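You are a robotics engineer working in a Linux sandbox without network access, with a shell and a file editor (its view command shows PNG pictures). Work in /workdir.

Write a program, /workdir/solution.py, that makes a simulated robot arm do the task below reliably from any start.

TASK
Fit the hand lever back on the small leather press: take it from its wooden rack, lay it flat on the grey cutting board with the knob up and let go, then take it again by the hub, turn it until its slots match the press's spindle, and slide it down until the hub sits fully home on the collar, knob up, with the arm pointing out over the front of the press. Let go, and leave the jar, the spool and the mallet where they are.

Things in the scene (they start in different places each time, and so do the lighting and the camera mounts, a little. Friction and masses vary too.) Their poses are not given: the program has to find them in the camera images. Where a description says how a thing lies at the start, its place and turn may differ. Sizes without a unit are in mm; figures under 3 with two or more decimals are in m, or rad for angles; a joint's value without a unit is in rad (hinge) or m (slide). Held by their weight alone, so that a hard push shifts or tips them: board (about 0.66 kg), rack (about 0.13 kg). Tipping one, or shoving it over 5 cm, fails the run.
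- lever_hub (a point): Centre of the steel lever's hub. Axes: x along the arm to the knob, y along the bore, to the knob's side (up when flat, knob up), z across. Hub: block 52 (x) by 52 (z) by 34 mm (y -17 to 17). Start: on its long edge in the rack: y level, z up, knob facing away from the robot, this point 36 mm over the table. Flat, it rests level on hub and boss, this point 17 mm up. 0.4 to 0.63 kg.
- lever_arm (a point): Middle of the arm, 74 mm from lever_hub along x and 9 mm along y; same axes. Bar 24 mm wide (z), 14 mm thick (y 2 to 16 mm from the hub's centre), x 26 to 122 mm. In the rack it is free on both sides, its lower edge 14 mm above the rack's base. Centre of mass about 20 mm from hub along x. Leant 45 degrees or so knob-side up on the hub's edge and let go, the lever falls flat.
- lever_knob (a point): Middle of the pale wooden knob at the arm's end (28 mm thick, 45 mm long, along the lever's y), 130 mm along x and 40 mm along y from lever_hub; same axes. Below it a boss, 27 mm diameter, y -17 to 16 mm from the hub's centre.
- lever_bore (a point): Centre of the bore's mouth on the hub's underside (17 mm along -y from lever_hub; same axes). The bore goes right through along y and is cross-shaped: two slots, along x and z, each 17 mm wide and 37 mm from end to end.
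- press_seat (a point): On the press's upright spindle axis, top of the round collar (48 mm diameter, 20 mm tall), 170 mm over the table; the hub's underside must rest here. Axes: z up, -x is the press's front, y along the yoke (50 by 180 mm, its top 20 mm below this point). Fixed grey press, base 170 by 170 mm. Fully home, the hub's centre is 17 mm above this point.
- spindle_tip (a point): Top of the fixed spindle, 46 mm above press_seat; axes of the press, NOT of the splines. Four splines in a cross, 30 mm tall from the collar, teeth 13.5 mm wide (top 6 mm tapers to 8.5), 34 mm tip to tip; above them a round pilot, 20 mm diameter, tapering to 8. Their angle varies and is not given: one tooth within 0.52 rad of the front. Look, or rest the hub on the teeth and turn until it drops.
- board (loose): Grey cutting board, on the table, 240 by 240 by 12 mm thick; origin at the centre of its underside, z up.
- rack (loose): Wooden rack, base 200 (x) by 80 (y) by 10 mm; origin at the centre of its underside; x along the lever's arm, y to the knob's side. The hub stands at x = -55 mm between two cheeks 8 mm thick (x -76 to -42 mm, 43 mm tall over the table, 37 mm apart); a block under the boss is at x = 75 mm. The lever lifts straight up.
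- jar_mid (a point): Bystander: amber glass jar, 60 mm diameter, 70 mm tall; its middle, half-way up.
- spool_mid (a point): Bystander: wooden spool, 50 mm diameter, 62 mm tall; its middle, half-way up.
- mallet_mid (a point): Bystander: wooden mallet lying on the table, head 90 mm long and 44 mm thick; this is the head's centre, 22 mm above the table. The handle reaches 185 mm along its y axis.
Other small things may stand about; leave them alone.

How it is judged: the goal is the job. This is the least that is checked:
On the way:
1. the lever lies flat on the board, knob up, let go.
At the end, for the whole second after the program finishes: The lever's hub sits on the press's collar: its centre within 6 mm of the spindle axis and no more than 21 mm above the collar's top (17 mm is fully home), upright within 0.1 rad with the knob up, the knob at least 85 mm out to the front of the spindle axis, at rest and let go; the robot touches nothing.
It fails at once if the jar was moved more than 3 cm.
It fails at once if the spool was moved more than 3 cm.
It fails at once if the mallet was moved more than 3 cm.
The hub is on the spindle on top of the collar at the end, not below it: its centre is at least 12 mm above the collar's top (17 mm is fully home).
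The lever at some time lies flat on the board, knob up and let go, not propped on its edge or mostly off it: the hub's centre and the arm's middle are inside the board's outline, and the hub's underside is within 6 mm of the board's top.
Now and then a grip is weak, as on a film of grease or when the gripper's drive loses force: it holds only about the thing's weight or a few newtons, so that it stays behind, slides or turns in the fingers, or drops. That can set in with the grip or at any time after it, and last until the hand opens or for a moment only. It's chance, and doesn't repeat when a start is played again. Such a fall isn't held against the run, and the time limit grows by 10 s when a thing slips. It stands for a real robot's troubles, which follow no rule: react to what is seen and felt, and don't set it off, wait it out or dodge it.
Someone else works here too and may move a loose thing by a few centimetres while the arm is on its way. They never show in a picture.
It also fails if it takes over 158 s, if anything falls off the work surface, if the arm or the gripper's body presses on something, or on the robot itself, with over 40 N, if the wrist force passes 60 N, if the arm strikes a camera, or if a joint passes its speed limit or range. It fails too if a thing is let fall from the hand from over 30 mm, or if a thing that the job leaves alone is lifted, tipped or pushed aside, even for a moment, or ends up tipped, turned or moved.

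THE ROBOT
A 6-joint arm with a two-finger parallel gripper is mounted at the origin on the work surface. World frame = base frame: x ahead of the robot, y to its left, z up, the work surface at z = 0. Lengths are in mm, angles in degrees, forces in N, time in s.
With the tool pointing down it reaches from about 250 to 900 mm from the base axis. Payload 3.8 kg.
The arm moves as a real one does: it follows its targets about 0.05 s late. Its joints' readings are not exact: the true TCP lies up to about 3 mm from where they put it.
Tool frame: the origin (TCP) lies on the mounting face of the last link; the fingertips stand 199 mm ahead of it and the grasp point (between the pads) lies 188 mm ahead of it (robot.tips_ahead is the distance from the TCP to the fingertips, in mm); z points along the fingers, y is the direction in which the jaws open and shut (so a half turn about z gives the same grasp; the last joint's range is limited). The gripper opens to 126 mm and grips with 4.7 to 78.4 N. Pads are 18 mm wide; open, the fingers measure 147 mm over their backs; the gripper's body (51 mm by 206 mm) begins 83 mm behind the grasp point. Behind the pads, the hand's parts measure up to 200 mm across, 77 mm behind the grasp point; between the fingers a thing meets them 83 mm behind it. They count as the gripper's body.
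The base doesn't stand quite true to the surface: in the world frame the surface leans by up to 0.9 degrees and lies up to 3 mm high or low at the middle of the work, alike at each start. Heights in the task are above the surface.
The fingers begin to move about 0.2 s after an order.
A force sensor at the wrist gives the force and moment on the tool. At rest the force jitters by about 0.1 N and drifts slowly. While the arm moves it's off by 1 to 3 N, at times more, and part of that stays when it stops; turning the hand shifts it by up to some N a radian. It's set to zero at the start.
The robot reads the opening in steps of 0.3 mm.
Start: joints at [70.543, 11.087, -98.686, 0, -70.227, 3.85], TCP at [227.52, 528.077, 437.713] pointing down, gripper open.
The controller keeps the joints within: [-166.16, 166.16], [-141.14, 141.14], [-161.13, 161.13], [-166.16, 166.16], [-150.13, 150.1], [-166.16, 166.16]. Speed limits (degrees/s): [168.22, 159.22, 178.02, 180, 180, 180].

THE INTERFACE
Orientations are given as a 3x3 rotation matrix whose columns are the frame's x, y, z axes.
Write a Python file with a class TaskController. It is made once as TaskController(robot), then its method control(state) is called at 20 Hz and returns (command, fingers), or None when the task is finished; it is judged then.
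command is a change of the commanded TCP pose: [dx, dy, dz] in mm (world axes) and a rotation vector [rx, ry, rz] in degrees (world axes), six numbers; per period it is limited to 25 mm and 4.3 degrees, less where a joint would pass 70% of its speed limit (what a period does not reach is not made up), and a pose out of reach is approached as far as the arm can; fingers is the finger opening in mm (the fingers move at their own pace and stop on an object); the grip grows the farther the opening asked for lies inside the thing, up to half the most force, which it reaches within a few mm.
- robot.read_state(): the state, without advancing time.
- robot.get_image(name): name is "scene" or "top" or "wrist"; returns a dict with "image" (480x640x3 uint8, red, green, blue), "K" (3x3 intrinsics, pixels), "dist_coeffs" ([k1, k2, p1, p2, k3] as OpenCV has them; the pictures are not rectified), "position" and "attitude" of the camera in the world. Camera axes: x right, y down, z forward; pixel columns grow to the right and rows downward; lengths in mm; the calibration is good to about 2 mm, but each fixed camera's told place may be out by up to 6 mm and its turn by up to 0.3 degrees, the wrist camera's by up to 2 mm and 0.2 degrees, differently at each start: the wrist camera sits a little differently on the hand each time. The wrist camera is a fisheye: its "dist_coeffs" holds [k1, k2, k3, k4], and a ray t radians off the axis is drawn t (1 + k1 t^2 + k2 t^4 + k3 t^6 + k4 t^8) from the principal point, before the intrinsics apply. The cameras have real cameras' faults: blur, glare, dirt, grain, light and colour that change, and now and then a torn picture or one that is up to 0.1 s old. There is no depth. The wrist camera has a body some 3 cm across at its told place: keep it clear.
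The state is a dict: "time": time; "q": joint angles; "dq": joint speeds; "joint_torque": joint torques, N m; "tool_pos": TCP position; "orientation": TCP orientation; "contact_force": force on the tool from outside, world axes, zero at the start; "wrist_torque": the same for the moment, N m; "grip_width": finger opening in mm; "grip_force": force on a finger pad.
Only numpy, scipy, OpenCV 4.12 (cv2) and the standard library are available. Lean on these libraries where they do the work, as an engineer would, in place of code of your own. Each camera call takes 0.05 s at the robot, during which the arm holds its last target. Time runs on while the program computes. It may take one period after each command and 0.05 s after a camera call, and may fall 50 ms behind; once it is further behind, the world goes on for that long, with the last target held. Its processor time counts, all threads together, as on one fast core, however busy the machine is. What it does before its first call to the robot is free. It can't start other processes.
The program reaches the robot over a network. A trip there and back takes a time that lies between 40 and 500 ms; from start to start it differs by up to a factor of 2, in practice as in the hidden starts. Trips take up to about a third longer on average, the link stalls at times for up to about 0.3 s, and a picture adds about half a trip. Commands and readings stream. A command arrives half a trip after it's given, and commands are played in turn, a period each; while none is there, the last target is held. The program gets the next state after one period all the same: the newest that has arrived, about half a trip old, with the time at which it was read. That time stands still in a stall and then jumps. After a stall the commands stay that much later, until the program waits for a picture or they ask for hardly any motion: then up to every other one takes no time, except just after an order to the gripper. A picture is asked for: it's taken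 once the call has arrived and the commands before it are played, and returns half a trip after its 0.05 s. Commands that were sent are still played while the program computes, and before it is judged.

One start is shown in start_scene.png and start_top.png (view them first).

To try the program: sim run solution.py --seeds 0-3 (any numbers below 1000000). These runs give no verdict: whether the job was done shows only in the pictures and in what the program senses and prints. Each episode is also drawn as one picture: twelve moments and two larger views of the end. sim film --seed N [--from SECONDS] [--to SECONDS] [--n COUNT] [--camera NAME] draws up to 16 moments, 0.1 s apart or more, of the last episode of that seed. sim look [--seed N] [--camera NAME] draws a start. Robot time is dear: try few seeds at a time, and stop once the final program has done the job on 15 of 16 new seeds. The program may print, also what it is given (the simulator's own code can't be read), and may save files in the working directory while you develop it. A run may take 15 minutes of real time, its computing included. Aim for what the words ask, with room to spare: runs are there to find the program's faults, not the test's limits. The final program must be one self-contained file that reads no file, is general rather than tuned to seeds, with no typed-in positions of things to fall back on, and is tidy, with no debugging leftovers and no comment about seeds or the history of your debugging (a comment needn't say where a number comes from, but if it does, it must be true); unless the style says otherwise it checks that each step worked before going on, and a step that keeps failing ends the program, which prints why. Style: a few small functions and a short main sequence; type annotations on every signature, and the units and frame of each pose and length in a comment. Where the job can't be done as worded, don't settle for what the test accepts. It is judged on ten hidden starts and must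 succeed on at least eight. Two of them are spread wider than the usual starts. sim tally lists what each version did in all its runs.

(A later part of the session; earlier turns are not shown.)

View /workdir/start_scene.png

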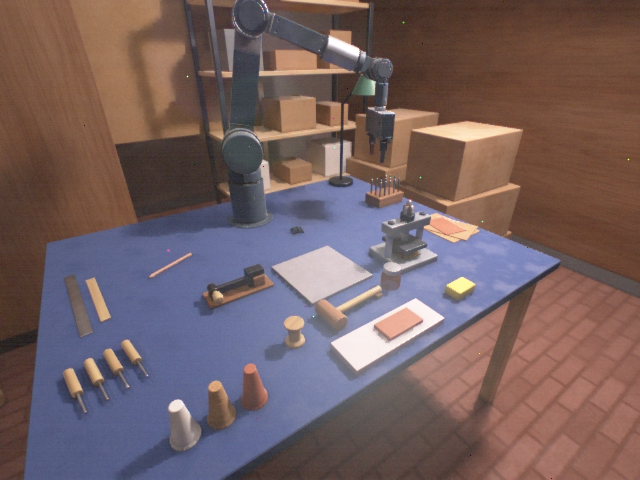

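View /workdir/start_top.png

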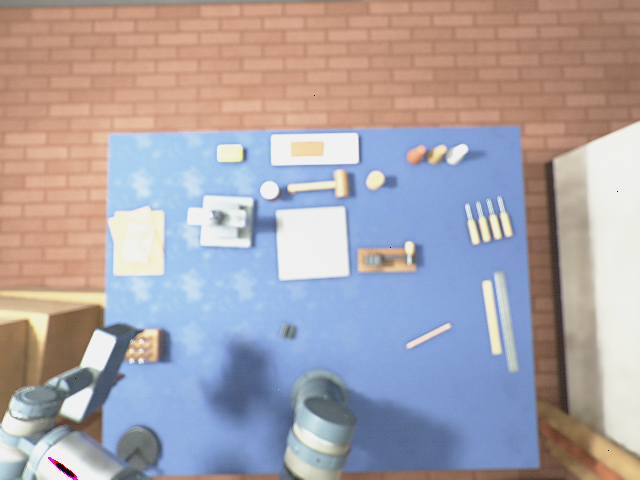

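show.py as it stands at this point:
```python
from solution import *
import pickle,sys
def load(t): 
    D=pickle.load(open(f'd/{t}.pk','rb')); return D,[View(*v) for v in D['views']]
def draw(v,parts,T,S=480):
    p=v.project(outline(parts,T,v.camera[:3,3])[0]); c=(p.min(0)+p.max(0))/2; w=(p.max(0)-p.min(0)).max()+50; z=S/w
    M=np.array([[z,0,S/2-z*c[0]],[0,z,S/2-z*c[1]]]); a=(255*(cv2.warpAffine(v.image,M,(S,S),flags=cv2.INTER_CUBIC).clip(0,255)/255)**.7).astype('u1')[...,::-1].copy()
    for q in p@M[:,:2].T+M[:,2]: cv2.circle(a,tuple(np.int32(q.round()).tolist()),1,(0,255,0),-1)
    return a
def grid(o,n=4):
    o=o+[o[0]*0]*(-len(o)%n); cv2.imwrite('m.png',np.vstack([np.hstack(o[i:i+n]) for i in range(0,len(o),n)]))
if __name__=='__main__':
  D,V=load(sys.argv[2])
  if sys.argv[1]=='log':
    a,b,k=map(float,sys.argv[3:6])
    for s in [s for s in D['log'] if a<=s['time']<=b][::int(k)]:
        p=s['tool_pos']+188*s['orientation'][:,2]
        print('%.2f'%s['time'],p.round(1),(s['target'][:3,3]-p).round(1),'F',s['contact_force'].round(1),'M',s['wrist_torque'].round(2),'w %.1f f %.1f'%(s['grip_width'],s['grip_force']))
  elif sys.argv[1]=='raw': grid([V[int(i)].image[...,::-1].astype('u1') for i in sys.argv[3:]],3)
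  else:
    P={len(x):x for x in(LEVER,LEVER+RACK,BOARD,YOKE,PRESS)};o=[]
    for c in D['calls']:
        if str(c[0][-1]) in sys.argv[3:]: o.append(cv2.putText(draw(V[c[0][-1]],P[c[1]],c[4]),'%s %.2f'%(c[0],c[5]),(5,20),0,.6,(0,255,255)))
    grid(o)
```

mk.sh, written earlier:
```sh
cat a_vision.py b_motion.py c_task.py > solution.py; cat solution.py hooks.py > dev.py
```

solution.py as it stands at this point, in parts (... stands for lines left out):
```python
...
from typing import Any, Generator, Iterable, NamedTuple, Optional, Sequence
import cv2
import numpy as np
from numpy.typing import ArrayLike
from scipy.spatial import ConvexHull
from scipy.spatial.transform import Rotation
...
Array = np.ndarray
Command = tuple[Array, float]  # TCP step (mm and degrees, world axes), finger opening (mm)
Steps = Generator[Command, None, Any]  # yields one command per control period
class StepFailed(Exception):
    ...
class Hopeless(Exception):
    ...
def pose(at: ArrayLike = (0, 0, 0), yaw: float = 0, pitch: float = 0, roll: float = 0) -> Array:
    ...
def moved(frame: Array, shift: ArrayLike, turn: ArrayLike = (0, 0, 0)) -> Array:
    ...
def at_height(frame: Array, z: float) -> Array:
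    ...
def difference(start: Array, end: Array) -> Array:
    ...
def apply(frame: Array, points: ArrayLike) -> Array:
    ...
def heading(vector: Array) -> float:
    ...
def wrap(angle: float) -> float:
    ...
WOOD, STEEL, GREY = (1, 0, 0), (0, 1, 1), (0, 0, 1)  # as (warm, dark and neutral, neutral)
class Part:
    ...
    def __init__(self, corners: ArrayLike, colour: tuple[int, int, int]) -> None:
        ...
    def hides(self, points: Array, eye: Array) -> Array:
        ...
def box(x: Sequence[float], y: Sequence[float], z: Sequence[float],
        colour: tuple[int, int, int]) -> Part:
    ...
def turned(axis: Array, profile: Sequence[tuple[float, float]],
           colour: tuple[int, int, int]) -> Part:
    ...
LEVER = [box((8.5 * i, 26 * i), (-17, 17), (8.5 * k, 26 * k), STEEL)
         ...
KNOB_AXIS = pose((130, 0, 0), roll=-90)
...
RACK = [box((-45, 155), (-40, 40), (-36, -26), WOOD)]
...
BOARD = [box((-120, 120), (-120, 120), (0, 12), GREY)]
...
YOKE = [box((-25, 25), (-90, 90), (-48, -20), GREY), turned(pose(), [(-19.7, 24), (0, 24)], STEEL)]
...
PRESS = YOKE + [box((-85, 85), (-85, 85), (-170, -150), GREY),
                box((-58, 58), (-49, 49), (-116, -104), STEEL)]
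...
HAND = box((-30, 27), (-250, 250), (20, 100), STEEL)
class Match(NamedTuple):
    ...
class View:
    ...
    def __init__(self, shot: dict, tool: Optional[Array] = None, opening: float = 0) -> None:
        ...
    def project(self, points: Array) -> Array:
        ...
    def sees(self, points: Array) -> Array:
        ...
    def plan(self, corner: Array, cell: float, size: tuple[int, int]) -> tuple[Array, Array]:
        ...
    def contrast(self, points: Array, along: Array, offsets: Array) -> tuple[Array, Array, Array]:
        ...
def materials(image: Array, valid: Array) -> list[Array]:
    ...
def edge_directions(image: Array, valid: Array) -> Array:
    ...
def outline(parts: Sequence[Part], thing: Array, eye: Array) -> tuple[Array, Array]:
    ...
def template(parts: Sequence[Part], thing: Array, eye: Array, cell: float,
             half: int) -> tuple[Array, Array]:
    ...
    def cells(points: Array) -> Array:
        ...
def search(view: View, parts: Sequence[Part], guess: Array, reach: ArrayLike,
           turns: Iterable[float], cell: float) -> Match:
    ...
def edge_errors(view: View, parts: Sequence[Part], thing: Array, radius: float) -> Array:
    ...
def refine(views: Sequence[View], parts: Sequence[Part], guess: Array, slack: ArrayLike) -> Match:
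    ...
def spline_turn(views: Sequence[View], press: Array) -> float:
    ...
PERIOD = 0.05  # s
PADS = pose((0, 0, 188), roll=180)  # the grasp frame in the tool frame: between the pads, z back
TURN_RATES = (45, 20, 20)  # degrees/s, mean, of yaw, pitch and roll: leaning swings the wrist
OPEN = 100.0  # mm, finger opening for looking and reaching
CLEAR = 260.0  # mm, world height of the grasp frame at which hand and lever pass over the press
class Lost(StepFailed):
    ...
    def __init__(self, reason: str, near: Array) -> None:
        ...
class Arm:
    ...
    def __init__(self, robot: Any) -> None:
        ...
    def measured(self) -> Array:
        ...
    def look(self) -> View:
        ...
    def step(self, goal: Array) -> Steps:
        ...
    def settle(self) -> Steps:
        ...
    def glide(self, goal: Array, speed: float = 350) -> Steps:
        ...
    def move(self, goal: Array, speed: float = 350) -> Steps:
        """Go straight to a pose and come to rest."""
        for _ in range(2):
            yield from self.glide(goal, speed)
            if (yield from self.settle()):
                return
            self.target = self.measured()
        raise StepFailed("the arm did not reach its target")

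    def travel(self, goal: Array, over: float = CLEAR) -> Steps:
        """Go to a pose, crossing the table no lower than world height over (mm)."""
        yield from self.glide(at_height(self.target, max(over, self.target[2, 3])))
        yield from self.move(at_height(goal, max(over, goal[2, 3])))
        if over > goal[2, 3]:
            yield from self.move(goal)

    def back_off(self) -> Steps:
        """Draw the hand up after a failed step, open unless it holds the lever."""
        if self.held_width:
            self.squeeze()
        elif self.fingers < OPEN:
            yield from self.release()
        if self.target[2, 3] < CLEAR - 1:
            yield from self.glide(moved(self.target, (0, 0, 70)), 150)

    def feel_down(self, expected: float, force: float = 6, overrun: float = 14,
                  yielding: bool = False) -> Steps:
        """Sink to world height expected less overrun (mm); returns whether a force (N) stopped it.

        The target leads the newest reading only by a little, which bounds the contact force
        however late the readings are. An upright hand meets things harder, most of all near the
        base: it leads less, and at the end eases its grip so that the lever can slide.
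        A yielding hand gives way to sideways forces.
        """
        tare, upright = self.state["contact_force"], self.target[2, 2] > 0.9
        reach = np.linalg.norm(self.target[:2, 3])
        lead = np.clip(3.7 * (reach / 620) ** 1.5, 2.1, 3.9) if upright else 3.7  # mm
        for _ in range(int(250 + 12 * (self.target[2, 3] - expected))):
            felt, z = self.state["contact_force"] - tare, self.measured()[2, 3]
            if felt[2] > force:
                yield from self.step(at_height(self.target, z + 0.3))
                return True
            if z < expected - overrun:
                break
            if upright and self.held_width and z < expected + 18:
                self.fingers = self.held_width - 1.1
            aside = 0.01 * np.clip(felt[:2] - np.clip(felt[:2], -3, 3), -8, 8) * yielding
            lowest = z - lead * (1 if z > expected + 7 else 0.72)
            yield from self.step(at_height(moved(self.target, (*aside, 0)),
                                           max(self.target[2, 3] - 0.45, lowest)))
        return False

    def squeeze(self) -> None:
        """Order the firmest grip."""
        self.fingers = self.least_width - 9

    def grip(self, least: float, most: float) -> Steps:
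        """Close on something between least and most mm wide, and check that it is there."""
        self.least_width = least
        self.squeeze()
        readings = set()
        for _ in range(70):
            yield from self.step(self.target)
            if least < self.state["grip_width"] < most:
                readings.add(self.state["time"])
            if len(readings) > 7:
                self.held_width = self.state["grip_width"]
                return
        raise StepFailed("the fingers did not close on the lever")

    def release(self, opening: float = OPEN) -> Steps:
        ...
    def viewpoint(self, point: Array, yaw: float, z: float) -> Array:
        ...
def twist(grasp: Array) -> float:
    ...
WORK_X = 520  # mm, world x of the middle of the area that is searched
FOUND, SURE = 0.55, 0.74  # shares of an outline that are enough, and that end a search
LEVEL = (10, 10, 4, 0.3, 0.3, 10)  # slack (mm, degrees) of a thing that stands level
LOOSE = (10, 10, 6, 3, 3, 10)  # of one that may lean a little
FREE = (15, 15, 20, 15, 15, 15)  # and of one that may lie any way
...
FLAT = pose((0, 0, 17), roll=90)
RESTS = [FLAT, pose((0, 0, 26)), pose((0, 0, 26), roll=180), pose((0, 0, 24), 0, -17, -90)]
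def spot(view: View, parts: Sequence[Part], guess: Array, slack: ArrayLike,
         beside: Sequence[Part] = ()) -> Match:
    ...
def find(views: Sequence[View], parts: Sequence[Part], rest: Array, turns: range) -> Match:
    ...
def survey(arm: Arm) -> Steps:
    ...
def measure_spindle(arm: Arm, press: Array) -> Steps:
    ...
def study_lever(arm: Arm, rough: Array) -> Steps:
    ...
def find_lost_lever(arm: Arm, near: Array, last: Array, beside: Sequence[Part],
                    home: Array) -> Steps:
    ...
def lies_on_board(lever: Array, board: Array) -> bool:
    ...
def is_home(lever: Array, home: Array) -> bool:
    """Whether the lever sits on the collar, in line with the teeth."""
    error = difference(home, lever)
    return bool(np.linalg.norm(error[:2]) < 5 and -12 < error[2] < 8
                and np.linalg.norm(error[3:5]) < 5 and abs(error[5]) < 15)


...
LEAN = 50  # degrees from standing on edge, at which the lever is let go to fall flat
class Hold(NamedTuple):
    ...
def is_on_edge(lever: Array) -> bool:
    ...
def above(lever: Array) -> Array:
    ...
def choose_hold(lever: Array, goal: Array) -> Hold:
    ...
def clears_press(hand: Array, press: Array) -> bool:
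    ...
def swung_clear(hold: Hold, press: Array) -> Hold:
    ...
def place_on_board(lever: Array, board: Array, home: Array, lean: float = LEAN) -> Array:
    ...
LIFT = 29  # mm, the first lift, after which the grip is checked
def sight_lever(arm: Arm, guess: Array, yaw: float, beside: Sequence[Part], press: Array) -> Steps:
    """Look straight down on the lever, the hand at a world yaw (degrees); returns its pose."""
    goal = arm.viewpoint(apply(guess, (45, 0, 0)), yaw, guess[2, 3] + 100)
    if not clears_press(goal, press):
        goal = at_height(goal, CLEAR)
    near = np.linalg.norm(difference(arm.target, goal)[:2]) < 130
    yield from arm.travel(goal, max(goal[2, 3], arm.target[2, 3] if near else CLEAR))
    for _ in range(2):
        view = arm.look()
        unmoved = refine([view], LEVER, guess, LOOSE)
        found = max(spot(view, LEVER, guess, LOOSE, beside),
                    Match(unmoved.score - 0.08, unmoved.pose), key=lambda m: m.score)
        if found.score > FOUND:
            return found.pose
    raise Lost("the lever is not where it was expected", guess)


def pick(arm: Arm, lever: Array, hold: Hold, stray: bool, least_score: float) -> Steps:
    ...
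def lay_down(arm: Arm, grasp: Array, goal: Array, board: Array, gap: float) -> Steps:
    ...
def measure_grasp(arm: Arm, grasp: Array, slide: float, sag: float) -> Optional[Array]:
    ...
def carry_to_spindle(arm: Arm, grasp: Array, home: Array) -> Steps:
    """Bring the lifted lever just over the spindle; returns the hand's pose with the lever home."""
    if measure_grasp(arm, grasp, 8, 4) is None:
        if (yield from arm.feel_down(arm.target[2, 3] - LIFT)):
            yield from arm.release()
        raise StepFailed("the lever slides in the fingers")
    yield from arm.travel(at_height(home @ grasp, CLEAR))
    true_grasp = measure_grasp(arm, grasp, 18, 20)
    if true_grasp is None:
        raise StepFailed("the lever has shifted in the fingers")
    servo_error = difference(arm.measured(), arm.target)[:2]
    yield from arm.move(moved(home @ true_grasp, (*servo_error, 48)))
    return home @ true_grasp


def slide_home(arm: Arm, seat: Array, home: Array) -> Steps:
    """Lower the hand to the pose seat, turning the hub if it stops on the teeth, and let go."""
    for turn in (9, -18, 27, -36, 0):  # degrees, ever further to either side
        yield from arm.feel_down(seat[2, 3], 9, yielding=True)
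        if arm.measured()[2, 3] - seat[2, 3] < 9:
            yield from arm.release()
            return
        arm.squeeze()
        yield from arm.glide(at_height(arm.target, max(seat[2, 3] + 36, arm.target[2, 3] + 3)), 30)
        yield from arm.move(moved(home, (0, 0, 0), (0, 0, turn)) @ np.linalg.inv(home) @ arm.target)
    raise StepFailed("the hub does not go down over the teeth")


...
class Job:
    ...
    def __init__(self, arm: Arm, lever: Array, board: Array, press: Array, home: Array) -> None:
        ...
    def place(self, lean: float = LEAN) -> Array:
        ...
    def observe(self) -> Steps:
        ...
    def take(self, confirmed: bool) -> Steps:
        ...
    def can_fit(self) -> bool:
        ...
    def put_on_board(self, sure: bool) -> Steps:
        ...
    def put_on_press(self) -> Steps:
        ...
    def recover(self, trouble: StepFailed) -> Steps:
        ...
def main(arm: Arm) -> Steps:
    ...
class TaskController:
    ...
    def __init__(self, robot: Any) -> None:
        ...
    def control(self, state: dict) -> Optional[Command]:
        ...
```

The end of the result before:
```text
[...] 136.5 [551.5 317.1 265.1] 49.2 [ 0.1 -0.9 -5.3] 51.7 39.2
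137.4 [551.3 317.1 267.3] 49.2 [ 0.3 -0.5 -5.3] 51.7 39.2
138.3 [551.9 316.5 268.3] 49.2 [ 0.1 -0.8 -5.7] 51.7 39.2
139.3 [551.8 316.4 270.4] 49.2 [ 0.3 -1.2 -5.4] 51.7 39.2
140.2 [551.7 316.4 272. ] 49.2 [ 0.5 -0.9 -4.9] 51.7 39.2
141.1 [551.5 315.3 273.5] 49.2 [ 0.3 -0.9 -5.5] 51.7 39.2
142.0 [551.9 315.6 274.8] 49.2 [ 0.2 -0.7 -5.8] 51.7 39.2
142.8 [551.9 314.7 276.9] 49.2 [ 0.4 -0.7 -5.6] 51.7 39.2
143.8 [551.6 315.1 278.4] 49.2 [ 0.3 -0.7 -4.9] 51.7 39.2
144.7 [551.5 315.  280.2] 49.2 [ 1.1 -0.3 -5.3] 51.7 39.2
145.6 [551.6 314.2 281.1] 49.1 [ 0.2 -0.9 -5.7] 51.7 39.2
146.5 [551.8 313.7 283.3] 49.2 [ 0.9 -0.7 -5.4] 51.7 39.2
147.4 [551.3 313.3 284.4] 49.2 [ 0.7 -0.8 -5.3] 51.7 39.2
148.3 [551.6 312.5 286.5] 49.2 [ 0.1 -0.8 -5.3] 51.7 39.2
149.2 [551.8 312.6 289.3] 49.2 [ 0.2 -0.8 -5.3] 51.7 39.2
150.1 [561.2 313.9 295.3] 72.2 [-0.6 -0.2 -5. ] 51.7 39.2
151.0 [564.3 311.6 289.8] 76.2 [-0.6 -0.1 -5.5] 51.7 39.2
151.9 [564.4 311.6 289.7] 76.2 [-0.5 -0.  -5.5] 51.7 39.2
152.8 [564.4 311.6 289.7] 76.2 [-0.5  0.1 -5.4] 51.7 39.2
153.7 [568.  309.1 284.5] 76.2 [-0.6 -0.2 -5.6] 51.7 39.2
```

```bash
cd /workdir; python3 - <<E
from show import *
D,V=load('7101')
for s in [s for s in D['log'] if 103.7<s['time']<117.5][::4]:
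    p=s['tool_pos']+188*s['orientation'][:,2]
    print('%.2f'%s['time'],p.round(1),s['target'][:3,3].round(1),round(heading(s['orientation'][:,0]),1),round(heading(s['target'][:,0]),1),s['contact_force'].round(1),s['joint_torque'][:3].round(0))
E
```

```text
103.75 [557.  322.4 216.4] [556.6 322.  212.5] 58.3 58.3 [ 1.4 -0.4 -4. ] [-17. -18.  14.]
103.94 [557.2 322.5 215.9] [556.6 322.  212.3] 58.3 58.3 [ 1.7 -0.9 -2.3] [-16. -10.  14.]
104.21 [557.3 322.5 214.7] [556.6 322.  215.6] 58.3 58.3 [-0.1 -3.8  9.7] [-16. -11.  10.]
104.39 [557.3 322.5 214.7] [556.6 322.  217.6] 58.3 58.3 [-0.1 -3.8  9.7] [-16. -11.  10.]
104.61 [557.3 322.5 214.7] [556.6 322.  220.7] 58.3 58.3 [-0.  -3.7  9.7] [-16. -33.  20.]
104.79 [557.3 322.5 214.7] [556.6 322.  222. ] 58.3 58.3 [-0.1 -3.7  9.7] [-16. -28.  20.]
104.99 [557.3 322.5 214.7] [556.8 321.9 222. ] 58.3 58.8 [ 2.5 -2.2  8. ] [-16. -43.  27.]
105.18 [557.1 322.4 215.1] [557.7 321.5 222. ] 58.3 62.2 [ 6.3  0.2 -0.4] [-16. -54.  30.]
105.40 [557.  322.3 215.5] [558.8 321.1 222. ] 58.3 66.2 [ 6.5  0.7 -1.3] [-16. -55.  31.]
105.61 [557.3 322.2 215.8] [559.1 321.  222. ] 59.5 67.3 [ 6.2  0.  -0.6] [-18. -47.  32.]
105.75 [558.  321.8 216.8] [559.1 321.  222. ] 62.2 67.3 [ 5.2 -0.1 -0.9] [-15. -36.  32.]
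105.99 [557.8 320.9 218.2] [559.1 321.  222. ] 66.6 67.3 [ 1.1  0.3 -2.8] [-16. -31.  35.]
106.20 [558.4 320.9 220.2] [559.1 321.  222. ] 67.3 67.3 [ 0.  -0.8 -5.6] [-16. -40.  36.]
106.38 [559.1 321.1 221.2] [559.1 321.  222. ] 67.3 67.3 [-0.  -0.5 -5.1] [-16. -47.  36.]
106.60 [559.2 321.2 221.6] [559.1 321.  222. ] 67.3 67.3 [-0.  -0.6 -5.1] [-16. -57.  36.]
106.79 [559.2 321.3 221.7] [559.1 321.  220.2] 67.3 67.3 [-0.2 -0.6 -5.2] [-16. -65.  36.]
107.01 [559.3 321.3 221.7] [559.1 321.  218.4] 67.3 67.3 [-0.1 -0.5 -5.3] [-16. -74.  36.]
107.21 [559.3 321.3 221.7] [559.1 321.  217.8] 67.3 67.3 [-0.  -0.5 -5.3] [-16. -76.  34.]
107.41 [559.3 321.3 221.7] [559.1 321.  217.8] 67.3 67.3 [-0.  -0.5 -5.4] [-15. -71.  26.]
107.58 [560.1 321.8 221.7] [559.1 321.  217.8] 67.3 67.3 [ 0.4 -0.  -5. ] [-15. -63.  17.]
107.81 [560.1 321.8 220.7] [559.1 321.  217.3] 67.3 67.3 [ 0.2 -0.3 -5.3] [-15. -57.  16.]
107.97 [559.6 321.5 219.9] [559.1 321.  216. ] 67.3 67.3 [ 0.3 -0.3 -5.4] [-15. -51.  16.]
108.21 [559.6 321.5 219.7] [559.1 321.  215.9] 67.3 67.3 [ 0.2 -0.2 -5.4] [-15. -43.  15.]
108.39 [559.6 321.5 219.1] [559.1 321.  215.5] 67.3 67.3 [-0.  -0.2 -5.2] [-15. -28.  15.]
108.59 [559.5 321.4 218.6] [559.1 321.  214.7] 67.3 67.3 [ 0.1 -0.2 -5.3] [-15. -15.  16.]
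108.79 [559.6 321.5 217.8] [559.1 321.  214.1] 67.3 67.3 [-0.9 -1.3  4.7] [-15. -15.  15.]
108.98 [559.6 321.5 217.6] [559.1 321.  218.4] 67.3 67.3 [-1.3 -1.9  9.1] [-15. -10.  13.]
109.18 [559.6 321.5 217.5] [559.1 321.  220.4] 67.3 67.3 [-1.6 -2.2 11.5] [-15.  -9.  12.]
109.41 [560.1 321.8 217.5] [559.1 321.  221.9] 67.3 67.3 [ 0.9 -0.5 10.6] [-15. -29.  23.]
109.58 [560.1 321.8 217.5] [559.1 321.  222. ] 67.3 67.1 [ 1.  -0.3 10.7] [-15. -30.  24.]
109.79 [560.1 321.8 217.5] [558.1 321.5 222. ] 67.3 63.5 [2.4 0.5 9.8] [-15. -40.  30.]
109.97 [559.7 321.6 217.7] [556.2 322.4 222. ] 67.3 56.4 [1.9 0.6 5.3] [-15. -43.  30.]
110.19 [559.6 321.5 217.7] [554.6 323.1 222. ] 66.6 50.6 [-0.9  0.7  5.6] [-14. -47.  28.]
110.39 [559.5 321.4 217.5] [554.3 323.3 222. ] 61.6 49.3 [-0.6 -1.1  0.9] [ -9. -67.  18.]
110.61 [559.  321.2 217.9] [554.3 323.3 222. ] 53.9 49.3 [ 0.4  4.4 -1.6] [ -4. -73.  12.]
110.76 [557.8 321.4 218. ] [554.3 323.3 222. ] 50.5 49.3 [ 3.1 10.2 -3.8] [ -2. -73.  12.]
110.99 [557.5 321.5 218. ] [554.3 323.3 222. ] 49.4 49.3 [ 1.2  9.2 -3.2] [ -3. -73.  12.]
111.21 [557.5 321.5 218. ] [554.3 323.3 222. ] 49.3 49.3 [ 1.2  9.3 -3.2] [ -3. -73.  12.]
111.38 [557.5 321.5 218. ] [554.3 323.3 222. ] 49.3 49.3 [ 1.2  9.3 -3.2] [ -3. -73.  12.]
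111.61 [557.5 321.5 218. ] [554.3 323.3 222. ] 49.3 49.3 [ 1.1  9.3 -3.1] [ -3. -73.  12.]
111.80 [557.5 321.5 218. ] [554.3 323.3 222. ] 49.3 49.3 [ 1.2  9.3 -3.1] [ -3. -73.  12.]
112.00 [557.5 321.5 218. ] [554.3 323.3 222. ] 49.3 49.3 [ 1.1  9.3 -3.2] [ -3. -73.  12.]
112.21 [557.5 321.5 218. ] [554.3 323.3 222. ] 49.3 49.3 [ 1.2  9.3 -3.2] [ -3. -73.  12.]
112.38 [557.5 321.5 218. ] [554.3 323.3 222. ] 49.3 49.3 [ 1.2  9.3 -3.1] [ -3. -73.  12.]
112.57 [557.5 321.5 218. ] [554.3 323.3 222. ] 49.3 49.3 [ 1.2  9.4 -3.2] [ -3. -73.  12.]
112.81 [557.5 321.5 218. ] [554.3 323.3 222. ] 49.3 49.3 [ 1.2  9.3 -3.3] [ -3. -73.  12.]
113.01 [557.5 321.5 218. ] [557.2 321.7 218.4] 49.3 49.3 [ 1.2  9.3 -3.3] [ -3. -73.  12.]
113.20 [557.5 321.5 218. ] [554.6 323.1 221.6] 49.3 49.3 [ 1.1  9.3 -3.2] [ -3. -73.  12.]
113.40 [557.5 321.5 218. ] [554.3 323.3 222. ] 49.3 49.3 [ 1.1  9.4 -3.1] [ -3. -73.  12.]
113.60 [557.4 321.5 218.5] [554.3 323.3 222. ] 49.3 49.3 [ 4.8  9.2 -6.5] [  5. -83.  11.]
113.81 [556.  321.5 221.4] [554.3 323.3 222. ] 49.1 49.3 [-0.4  4.4 -5.7] [ 10. -68.  15.]
114.01 [555.9 321.5 221.6] [554.3 323.3 221.6] 49.1 49.3 [-0.5  4.2 -6.2] [ 14. -78.  15.]
114.21 [554.3 322.5 224. ] [554.3 323.3 219.8] 49.0 49.3 [ 0.3 -1.2 -5.1] [ 17. -75.  14.]
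114.41 [552.4 324.7 226.5] [554.3 323.2 222.2] 49.2 49.3 [ 0.6 -1.2 -5.3] [ 15. -72.  14.]
114.60 [551.3 325.1 226.2] [554.3 323.1 222.6] 49.2 49.3 [ 1.9 -0.4 -4.1] [ 16. -68.  15.]
114.79 [551.  324.9 225.9] [554.3 323.  222. ] 49.2 49.3 [ 4.   0.1 -3. ] [ 16. -65.  14.]
115.00 [551.  324.9 225.9] [554.3 323.  222. ] 49.2 49.3 [ 3.8  0.2 -2.9] [ 15. -77.  23.]
115.16 [551.  324.9 225.9] [554.4 323.  222. ] 49.2 49.3 [ 3.9  0.1 -3. ] [ 15. -77.  25.]
115.39 [550.8 325.3 226.2] [554.5 322.9 222. ] 49.2 49.3 [ 3.6 -0.1 -4.3] [ 13. -72.  28.]
115.60 [550.8 325.3 226.4] [554.5 322.9 222.6] 49.2 49.3 [ 3.  -0.6 -4.3] [ 12. -73.  31.]
115.79 [550.6 325.2 226.5] [554.5 322.8 222.6] 49.2 49.3 [ 4.  -0.1 -3.5] [ 10. -71.  35.]
116.01 [550.6 325.2 227.1] [554.6 322.8 222.8] 49.2 49.3 [ 2.  -0.5 -4.7] [  8. -70.  35.]
116.21 [550.7 325.3 227.3] [554.6 322.7 223.4] 49.2 49.3 [ 1.3 -0.8 -4.8] [  6. -69.  36.]
116.41 [550.8 325.3 227.5] [554.6 322.6 223.5] 49.2 49.3 [ 0.9 -0.7 -5.2] [  3. -68.  36.]
116.61 [551.1 325.5 227.8] [554.6 322.5 223.7] 49.2 49.3 [ 0.5 -0.7 -5. ] [ -0. -72.  37.]
116.81 [551.3 325.7 228. ] [554.6 322.5 224.2] 49.2 49.3 [ 0.5 -0.9 -5.2] [ -3. -74.  36.]
116.98 [550.9 325.4 228. ] [554.6 322.4 224.2] 49.2 49.3 [ 0.3 -0.7 -5.5] [ -7. -77.  37.]
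117.19 [550.9 325.4 228.4] [554.6 322.3 224.2] 49.2 49.3 [ 0.8 -0.6 -5.1] [-11. -75.  37.]
117.40 [551.  325.5 229.1] [554.6 322.3 225.2] 49.2 49.3 [ 0.5 -0.5 -5.2] [-15. -73.  38.]
```

```bash
cd /workdir; python3 - <<'E'
s=open('b_motion.py').read()
s=s.replace('''        for _ in range(2):
            yield from self.glide(goal, speed)
            if (yield from self.settle()):
                return
            self.target = self.measured()
        raise StepFailed("the arm did not reach its target")
''','''        yield from self.glide(goal, speed)
        if not (yield from self.settle()):
            raise StepFailed("the arm did not reach its target")
''')
s=s.replace('''        yield from self.move(at_height(goal, max(over, goal[2, 3])))
''','''        across = at_height(goal, max(over, goal[2, 3]))
        yield from self.glide(across)
        if not (yield from self.settle()):  # in free air, a speed limit has cut steps short
            self.target = self.measured()
            yield from self.move(across)
''')
s=s.replace('''most of all near the
        base: it leads less, and at the end eases its grip so that the lever can slide.
        A yielding hand gives way to sideways forces.''','''most of all near the
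        base, so it leads less. A yielding hand gives way to sideways forces.''')
s=s.replace('''            if upright and self.held_width and z < expected + 18:
                self.fingers = self.held_width - 1.1
''','')
s=s.replace('''            yield from self.step(at_height(moved(self.target, (*aside, 0)),
                                           max(self.target[2, 3] - 0.45, lowest)))
''','''            down = np.clip(self.target[2, 3] - lowest, 0, 0.45)
            yield from self.step(moved(self.target, (*aside, -down)))
''')
a=s.index('    def squeeze');b=s.index('    def grip(');s=s[:a]+s[b:]
s=s.replace("        self.least_width = least\n        self.squeeze()\n","        self.least_width, self.fingers = least, least - 9\n")
s=s.replace('''        if self.held_width:
            self.squeeze()
        elif self.fingers < OPEN:
''','''        if not self.held_width and self.fingers < OPEN:
''')
open('b_motion.py','w').write(s)
s=open('c_task.py').read()
a=s.index('        arm.squeeze()');b=s.index('    raise StepFailed("the hub does not')
s=s[:a]+'''        lifted = at_height(arm.target, max(seat[2, 3] + 40, arm.target[2, 3] + 3))
        for goal in (lifted, moved(home, (0, 0, 0), (0, 0, turn)) @ np.linalg.inv(home) @ lifted):
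            yield from arm.glide(goal, 30)
            yield from arm.settle()
'''+s[b:]
s=s.replace('''        if (yield from arm.feel_down(arm.target[2, 3] - LIFT)):
            yield from arm.release()
''','''        yield from arm.feel_down(arm.target[2, 3] - LIFT, overrun=-6)
        yield from arm.release()
''').replace("(9, -18, 27, -36, 0)","(10, -20, 30, -40, 0)")
open('c_task.py','w').write(s)
E
sh mk.sh; cat dev.py - > wig.py <<'E'
_st=spline_turn
def spline_turn(v,p): return _st(v,p)+14
E
sim run wig.py --seeds 44; sed -n '/> slide_home/,$p' d/7101.txt;  python3 -m pyflakes solution.py; awk 'length>100' solution.py
```

```text
seed 44: ran (99.0 s, 3.36 s of it while the program computed)
  peaks (forces smoothed over 0.04 s; joint_speed as a share of its limit): {'wrist_N': 13.57, 'joint_speed': 0.51}
  printed:
    tag 7101
    96.4 Done: the lever is home on the press.
seed 44 drawn, picture: /workdir/pics/film_28_44.png
1 run
68.3 v14 > slide_home
68.3 v14 > feel_down
72.9 v14 < feel_down True
76.6 v14 > feel_down
79.1 v14 < feel_down True
83.1 v14 > feel_down
92.1 v14 < feel_down True
92.1 v14 > release
93.6 v14 < release None
93.6 v14 < slide_home None
93.6 v14 > sight_lever
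96.4 v15   refine 0.37 564.4 338.0 182.0 / -121.8 -0.5 89.6
96.4 v15   search 0.50 563.9 339.6 184.6 / -132.3 -0.5 89.4
96.4 v15   refine 0.81 564.7 337.8 187.2 / -133.6 -0.7 89.9
96.4 v15 < sight_lever 564.7 337.8 187.2 / -133.6 -0.7 89.9
96.4 v15   lies_on_board False
96.4 v15   is_home True
96.4 v15 PRINT Done: the lever is home on the press.
```

```bash
cd /workdir; sed -i 's/abs(error\[5\]) < 15/abs(error[5]) < 28/; s/Whether the lever sits on the collar, in line with the teeth/Whether the lever sits on the collar, knob up, on the tooth that points to the front/' c_task.py; sh mk.sh; md5sum solution.py; sim run solution.py --seeds 1000-1007
```

```text
a0d9fb96cec636c2d9bb8850ffa9af83  solution.py
seed 1000: ran (76.66 s, 3.33 s of it while the program computed)
  peaks (forces smoothed over 0.04 s; joint_speed as a share of its limit): {'wrist_N': 16.45, 'joint_speed': 0.4}; upsets: ['board was moved 30 mm at 15.4 s']
  printed:
    Done: the lever is home on the press.
seed 1001: ran (88.51 s, 3.38 s of it while the program computed)
  peaks (forces smoothed over 0.04 s; joint_speed as a share of its limit): {'wrist_N': 12.69, 'joint_speed': 0.46}; upsets: ['board was moved 31 mm at 33.1 s']
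  printed:
    Done: the lever is home on the press.
seed 1002: ran (81.57 s, 3.12 s of it while the program computed)
  peaks (forces smoothed over 0.04 s; joint_speed as a share of its limit): {'wrist_N': 14.71, 'joint_speed': 0.4}
  printed:
    Done: the lever is home on the press.
seed 1003: ran (81.43 s, 3.81 s of it while the program computed)
  peaks (forces smoothed over 0.04 s; joint_speed as a share of its limit): {'wrist_N': 13.24, 'joint_speed': 0.45}; upsets: ['board was moved 34 mm at 16.4 s']
  printed:
    Done: the lever is home on the press.
seed 1004: ran (86.17 s, 3.77 s of it while the program computed)
  peaks (forces smoothed over 0.04 s; joint_speed as a share of its limit): {'wrist_N': 12.82, 'joint_speed': 0.45}; upsets: ['board was moved 32 mm at 30.6 s']
  printed:
    Done: the lever is home on the press.
seed 1005: ran (88.95 s, 3.17 s of it while the program computed)
  peaks (forces smoothed over 0.04 s; joint_speed as a share of its limit): {'wrist_N': 13.59, 'joint_speed': 0.45}
  printed:
    Done: the lever is home on the press.
seed 1006: ran (84.73 s, 3.49 s of it while the program computed)
  peaks (forces smoothed over 0.04 s; joint_speed as a share of its limit): {'wrist_N': 16.99, 'joint_speed': 0.4}; upsets: ['board was moved 27 mm at 33.2 s']
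  printed:
    Done: the lever is home on the press.
seed 1007: ran (82.88 s, 3.36 s of it while the program computed)
  peaks (forces smoothed over 0.04 s; joint_speed as a share of its limit): {'wrist_N': 8.2, 'joint_speed': 0.4}; upsets: ['board was moved 19 mm at 17.3 s']
  printed:
    Done: the lever is home on the press.
seed 1000 drawn, picture: /workdir/pics/film_36_1000.png
seed 1001 drawn, picture: /workdir/pics/film_36_1001.png
seed 1002 drawn, picture: /workdir/pics/film_36_1002.png
seed 1003 drawn, picture: /workdir/pics/film_36_1003.png
seed 1004 drawn, picture: /workdir/pics/film_36_1004.png
seed 1005 drawn, picture: /workdir/pics/film_36_1005.png
seed 1006 drawn, picture: /workdir/pics/film_36_1006.png
seed 1007 drawn, picture: /workdir/pics/film_36_1007.png
8 run
```

```bash
cd /workdir; sim run solution.py --seeds 1008-1015 | grep -v drawn; python3 - <<'E'
import cv2,glob,numpy as np
o=[]
for s in range(1000,1016):
    a=cv2.imread(glob.glob(f'pics/film_*_{s}.png')[0])
    o.append(cv2.putText(np.hstack([a[775:1000,190:410],a[450:675,900:1200]]),str(s),(5,20),0,.6,(0,255,255)))
cv2.imwrite('m.png',np.vstack([np.hstack(o[i:i+4]) for i in range(0,16,4)]))
E
sim film --seed 1003 --from 36 --to 81 --n 12 --camera scene
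```

View /workdir/m.png

```text
seed 1008: ran (83.45 s, 3.38 s of it while the program computed)
  peaks (forces smoothed over 0.04 s; joint_speed as a share of its limit): {'wrist_N': 11.55, 'joint_speed': 0.4}; upsets: ['board was moved 19 mm at 17.0 s']
  printed:
    Done: the lever is home on the press.
seed 1009: ran (74.75 s, 3.17 s of it while the program computed)
  peaks (forces smoothed over 0.04 s; joint_speed as a share of its limit): {'wrist_N': 11.84, 'joint_speed': 0.45}; upsets: ['board was moved 32 mm at 14.4 s']
  printed:
    Done: the lever is home on the press.
seed 1010: ran (77.43 s, 3.4 s of it while the program computed)
  peaks (forces smoothed over 0.04 s; joint_speed as a share of its limit): {'wrist_N': 21.56, 'joint_speed': 0.4}
  printed:
    Done: the lever is home on the press.
seed 1011: ran (95.27 s, 3.23 s of it while the program computed)
  peaks (forces smoothed over 0.04 s; joint_speed as a share of its limit): {'wrist_N': 12.05, 'joint_speed': 0.4}; upsets: ['board was moved 32 mm at 32.3 s']
  printed:
    Done: the lever is home on the press.
seed 1012: ran (87.69 s, 3.78 s of it while the program computed)
  peaks (forces smoothed over 0.04 s; joint_speed as a share of its limit): {'wrist_N': 16.17, 'joint_speed': 0.45}
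  printed:
    Done: the lever is home on the press.
seed 1013: ran (96.75 s, 4.37 s of it while the program computed)
  peaks (forces smoothed over 0.04 s; joint_speed as a share of its limit): {'wrist_N': 12.41, 'joint_speed': 0.47}; upsets: ['board was moved 30 mm at 30.6 s']
  printed:
    Trying again: the lever stayed behind.
    Done: the lever is home on the press.
seed 1014: ran (84.98 s, 3.82 s of it while the program computed)
  peaks (forces smoothed over 0.04 s; joint_speed as a share of its limit): {'wrist_N': 11.48, 'joint_speed': 0.4}
  printed:
    Done: the lever is home on the press.
seed 1015: ran (79.55 s, 3.37 s of it while the program computed)
  peaks (forces smoothed over 0.04 s; joint_speed as a share of its limit): {'wrist_N': 14.4, 'joint_speed': 0.4}; upsets: ['board was moved 29 mm at 29.1 s']
  printed:
    Done: the lever is home on the press.
8 run
picture: /workdir/pics/part_0_1003.png
```

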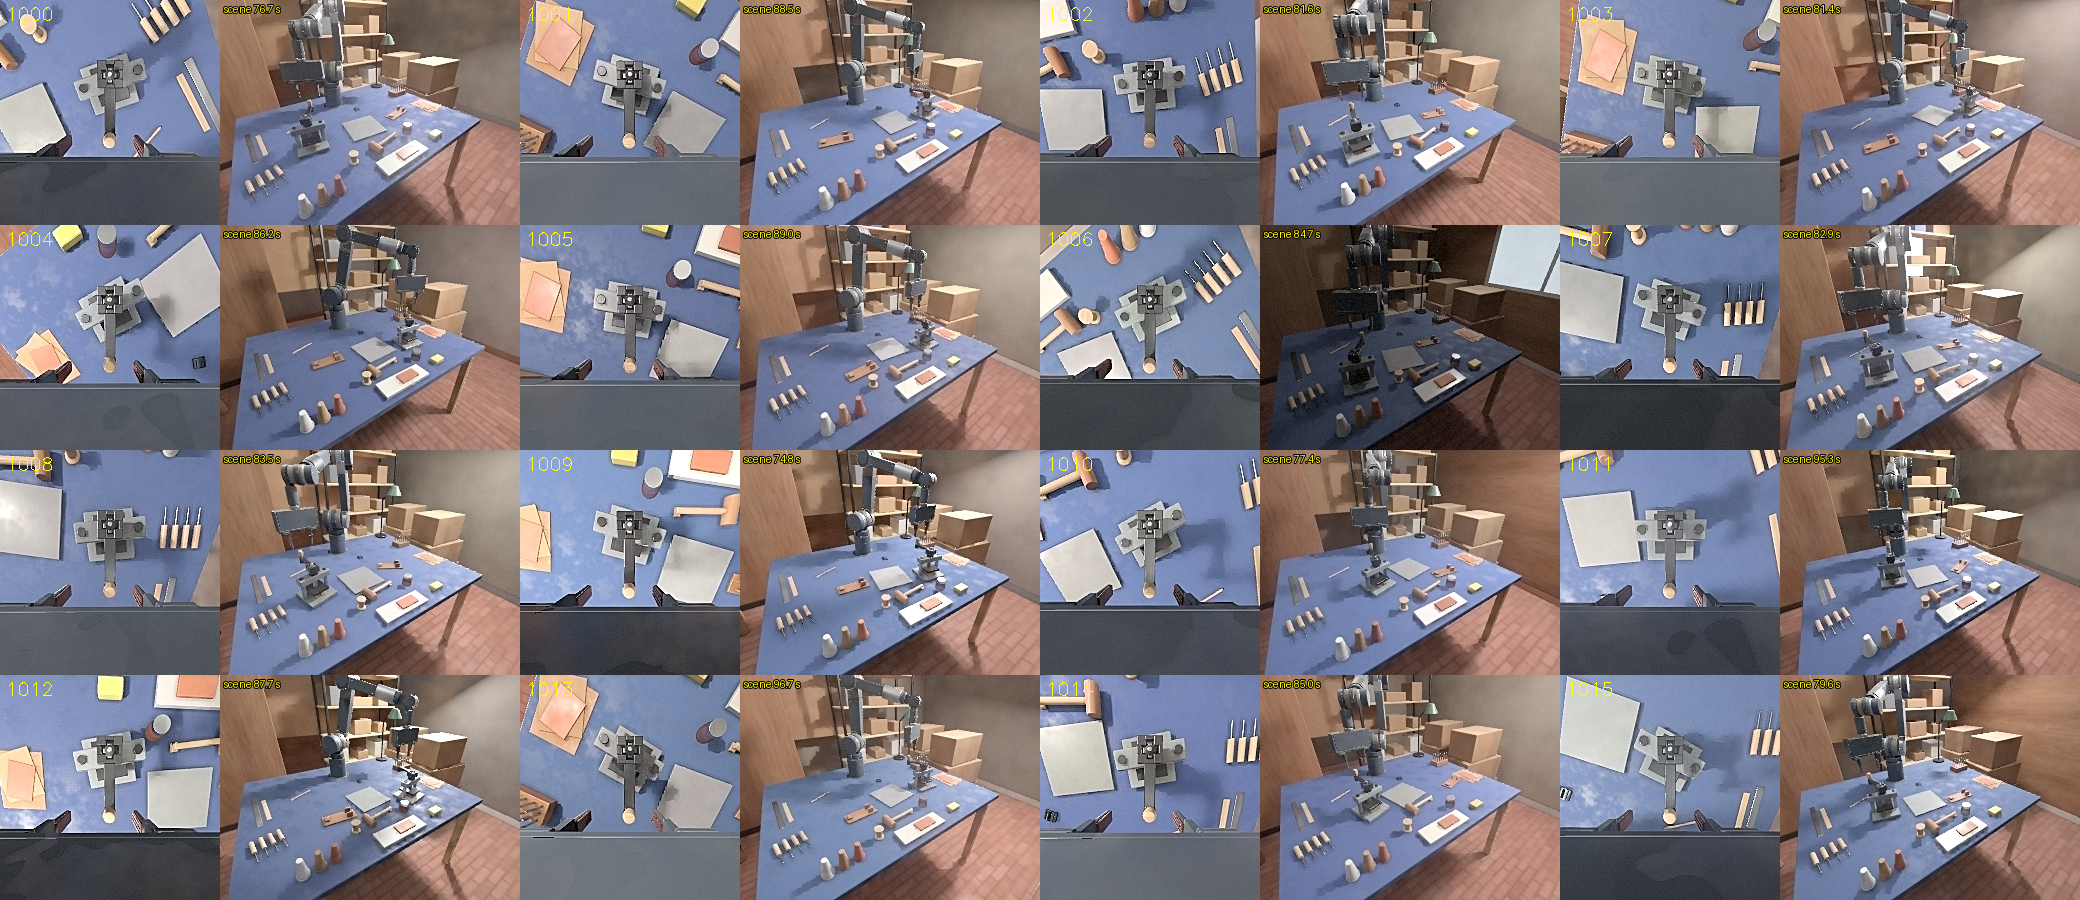

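```bash
cd /workdir; sim film --seed 1002 --from 81 --to 81.5 --n 1 --camera scene; sim tally | tail -30; md5sum solution.py; grep -n -i -e seed -e 'open(' -e pickle solution.py; python3 - <<'E'
import cv2,glob,numpy as np
a=cv2.imread(glob.glob('pics/part_*_1002.png')[0]);b=cv2.imread('pics/part_0_1003.png');print(a.shape,b.shape)
w=b.shape[1];cv2.imwrite('m.png',np.vstack([b,cv2.resize(a,(w,a.shape[0]*w//a.shape[1]),interpolation=cv2.INTER_CUBIC)]))
E
mkdir -p dev; mv a_vision.py b_motion.py c_task.py hooks.py dev.py wig.py inj* ik.py k.py t[1-4].py show.py probe.py mk.sh n.png d dev/
```

View /workdir/m.png

```text
picture: /workdir/pics/part_1_1002.png
versions 1-8: 14 runs
version 9, inj_33.py: 1 runs, on seeds 33; peak wrist force 7 N, highest fall 44 mm, largest shift of a thing to be left alone 1 mm
version 10, inj_34.py: 1 runs, on seeds 34; peak wrist force 6 N, highest fall 28 mm, largest shift of a thing to be left alone 3 mm
version 11, inj_34.py: 1 runs, on seeds 34; peak wrist force 12 N, highest fall 10 mm, largest shift of a thing to be left alone 2 mm
version 12, inj_35.py: 1 runs, on seeds 35; peak wrist force 31 N, highest fall 40 mm, largest shift of a thing to be left alone 7 mm
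version 13, inj_32.py: 1 runs, on seeds 32; peak wrist force 16 N, highest fall 100 mm, largest shift of a thing to be left alone 3 mm
version 14, inj_32.py: 1 runs, on seeds 32; peak wrist force 17 N, highest fall 104 mm, largest shift of a thing to be left alone 2 mm
version 15, inj_35.py: 1 runs, on seeds 35; peak wrist force 12 N, highest fall 68 mm, largest shift of a thing to be left alone 11 mm
version 16, dev.py: 4 runs, on seeds 40-43; peak wrist force 22 N, highest fall 0 mm, largest shift of a thing to be left alone 4 mm
version 17, wig.py: 1 runs, on seeds 44; peak wrist force 56 N, highest fall 0 mm, largest shift of a thing to be left alone 2 mm
version 18, wig.py: 1 runs, on seeds 44; peak wrist force 27 N, highest fall 0 mm, largest shift of a thing to be left alone 1 mm
version 19, wig.py: 1 runs, on seeds 44; peak wrist force 14 N, highest fall 0 mm, largest shift of a thing to be left alone 1 mm
version 20, solution.py as it stands: 16 runs, on seeds 1000-1015; peak wrist force 22 N, highest fall 0 mm, largest shift of a thing to be left alone 4 mm
a0d9fb96cec636c2d9bb8850ffa9af83  solution.py
(450, 1200, 3) (675, 1200, 3)
```

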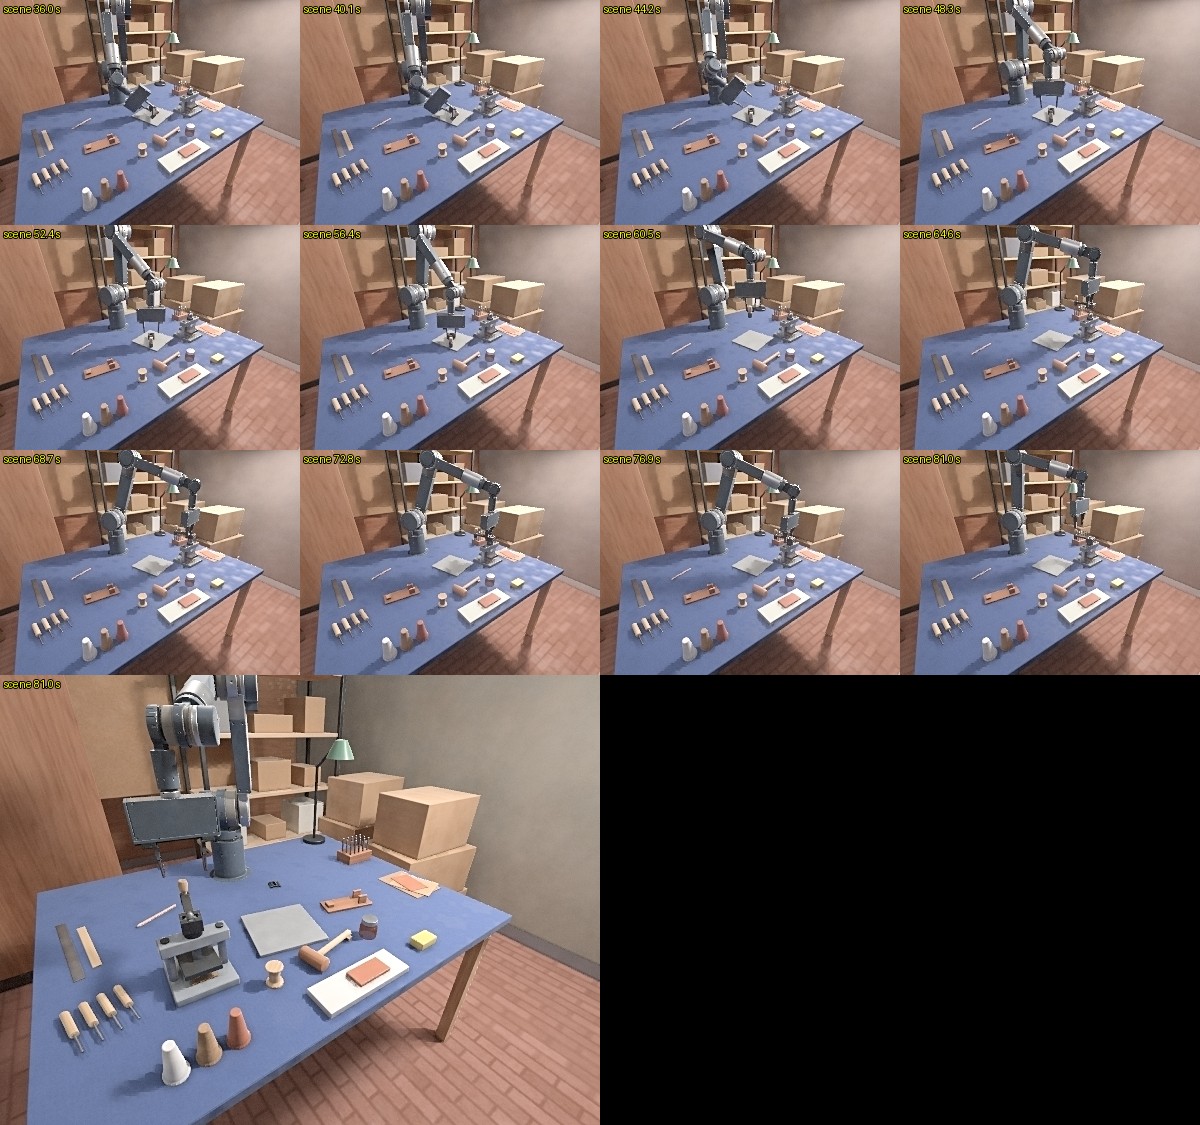

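```bash
cd /workdir; python3 - <<'E'
import cv2,subprocess,numpy as np
o=[]
for s in range(1000,1016):
    p=subprocess.run(f'sim film --seed {s} --from 0 --n 2 --camera top',shell=True,capture_output=True,text=True).stdout.split()[-1]
    a=cv2.imread(p);w=a.shape[1]//2;x,y=a[:450,:w].astype('f4'),a[:450,w:].astype('f4')
    hp=lambda i:cv2.GaussianBlur(i,(0,0),.7)-cv2.GaussianBlur(i,(0,0),3)
    d=np.abs(hp(x)-hp(y)).max(2);v=x*.45;v[...,1]+=np.clip(d-5,0,None)*14
    o.append(cv2.putText(cv2.resize(v.clip(0,255).astype('u1')[125:305,150:450],(480,288)),str(s),(5,20),0,.6,(0,255,255)))
cv2.imwrite('m.png',np.vstack([np.hstack(o[i:i+4]) for i in range(0,16,4)]))
E
md5sum solution.py; wc -l solution.py
```

View /workdir/m.png

```text
a0d9fb96cec636c2d9bb8850ffa9af83  solution.py
910 solution.py
```

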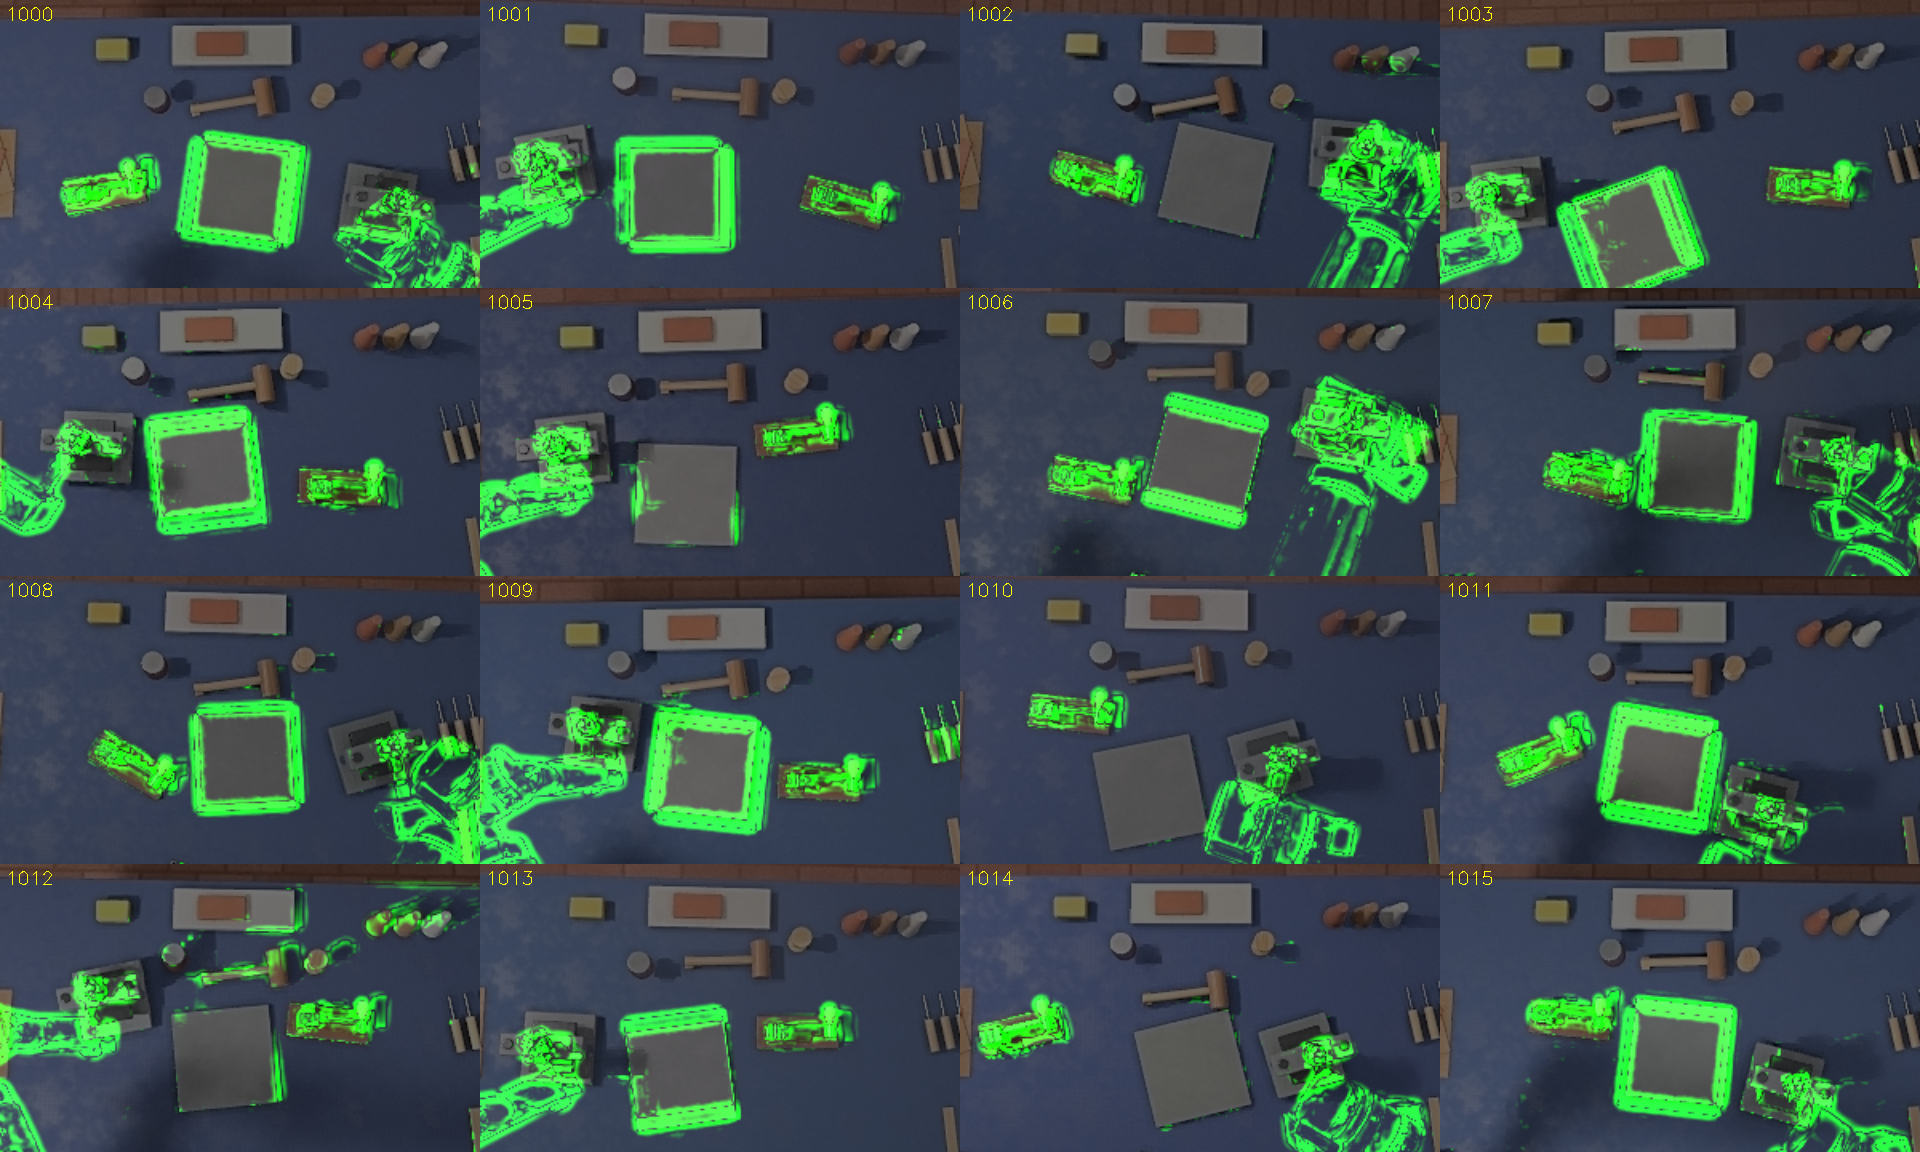

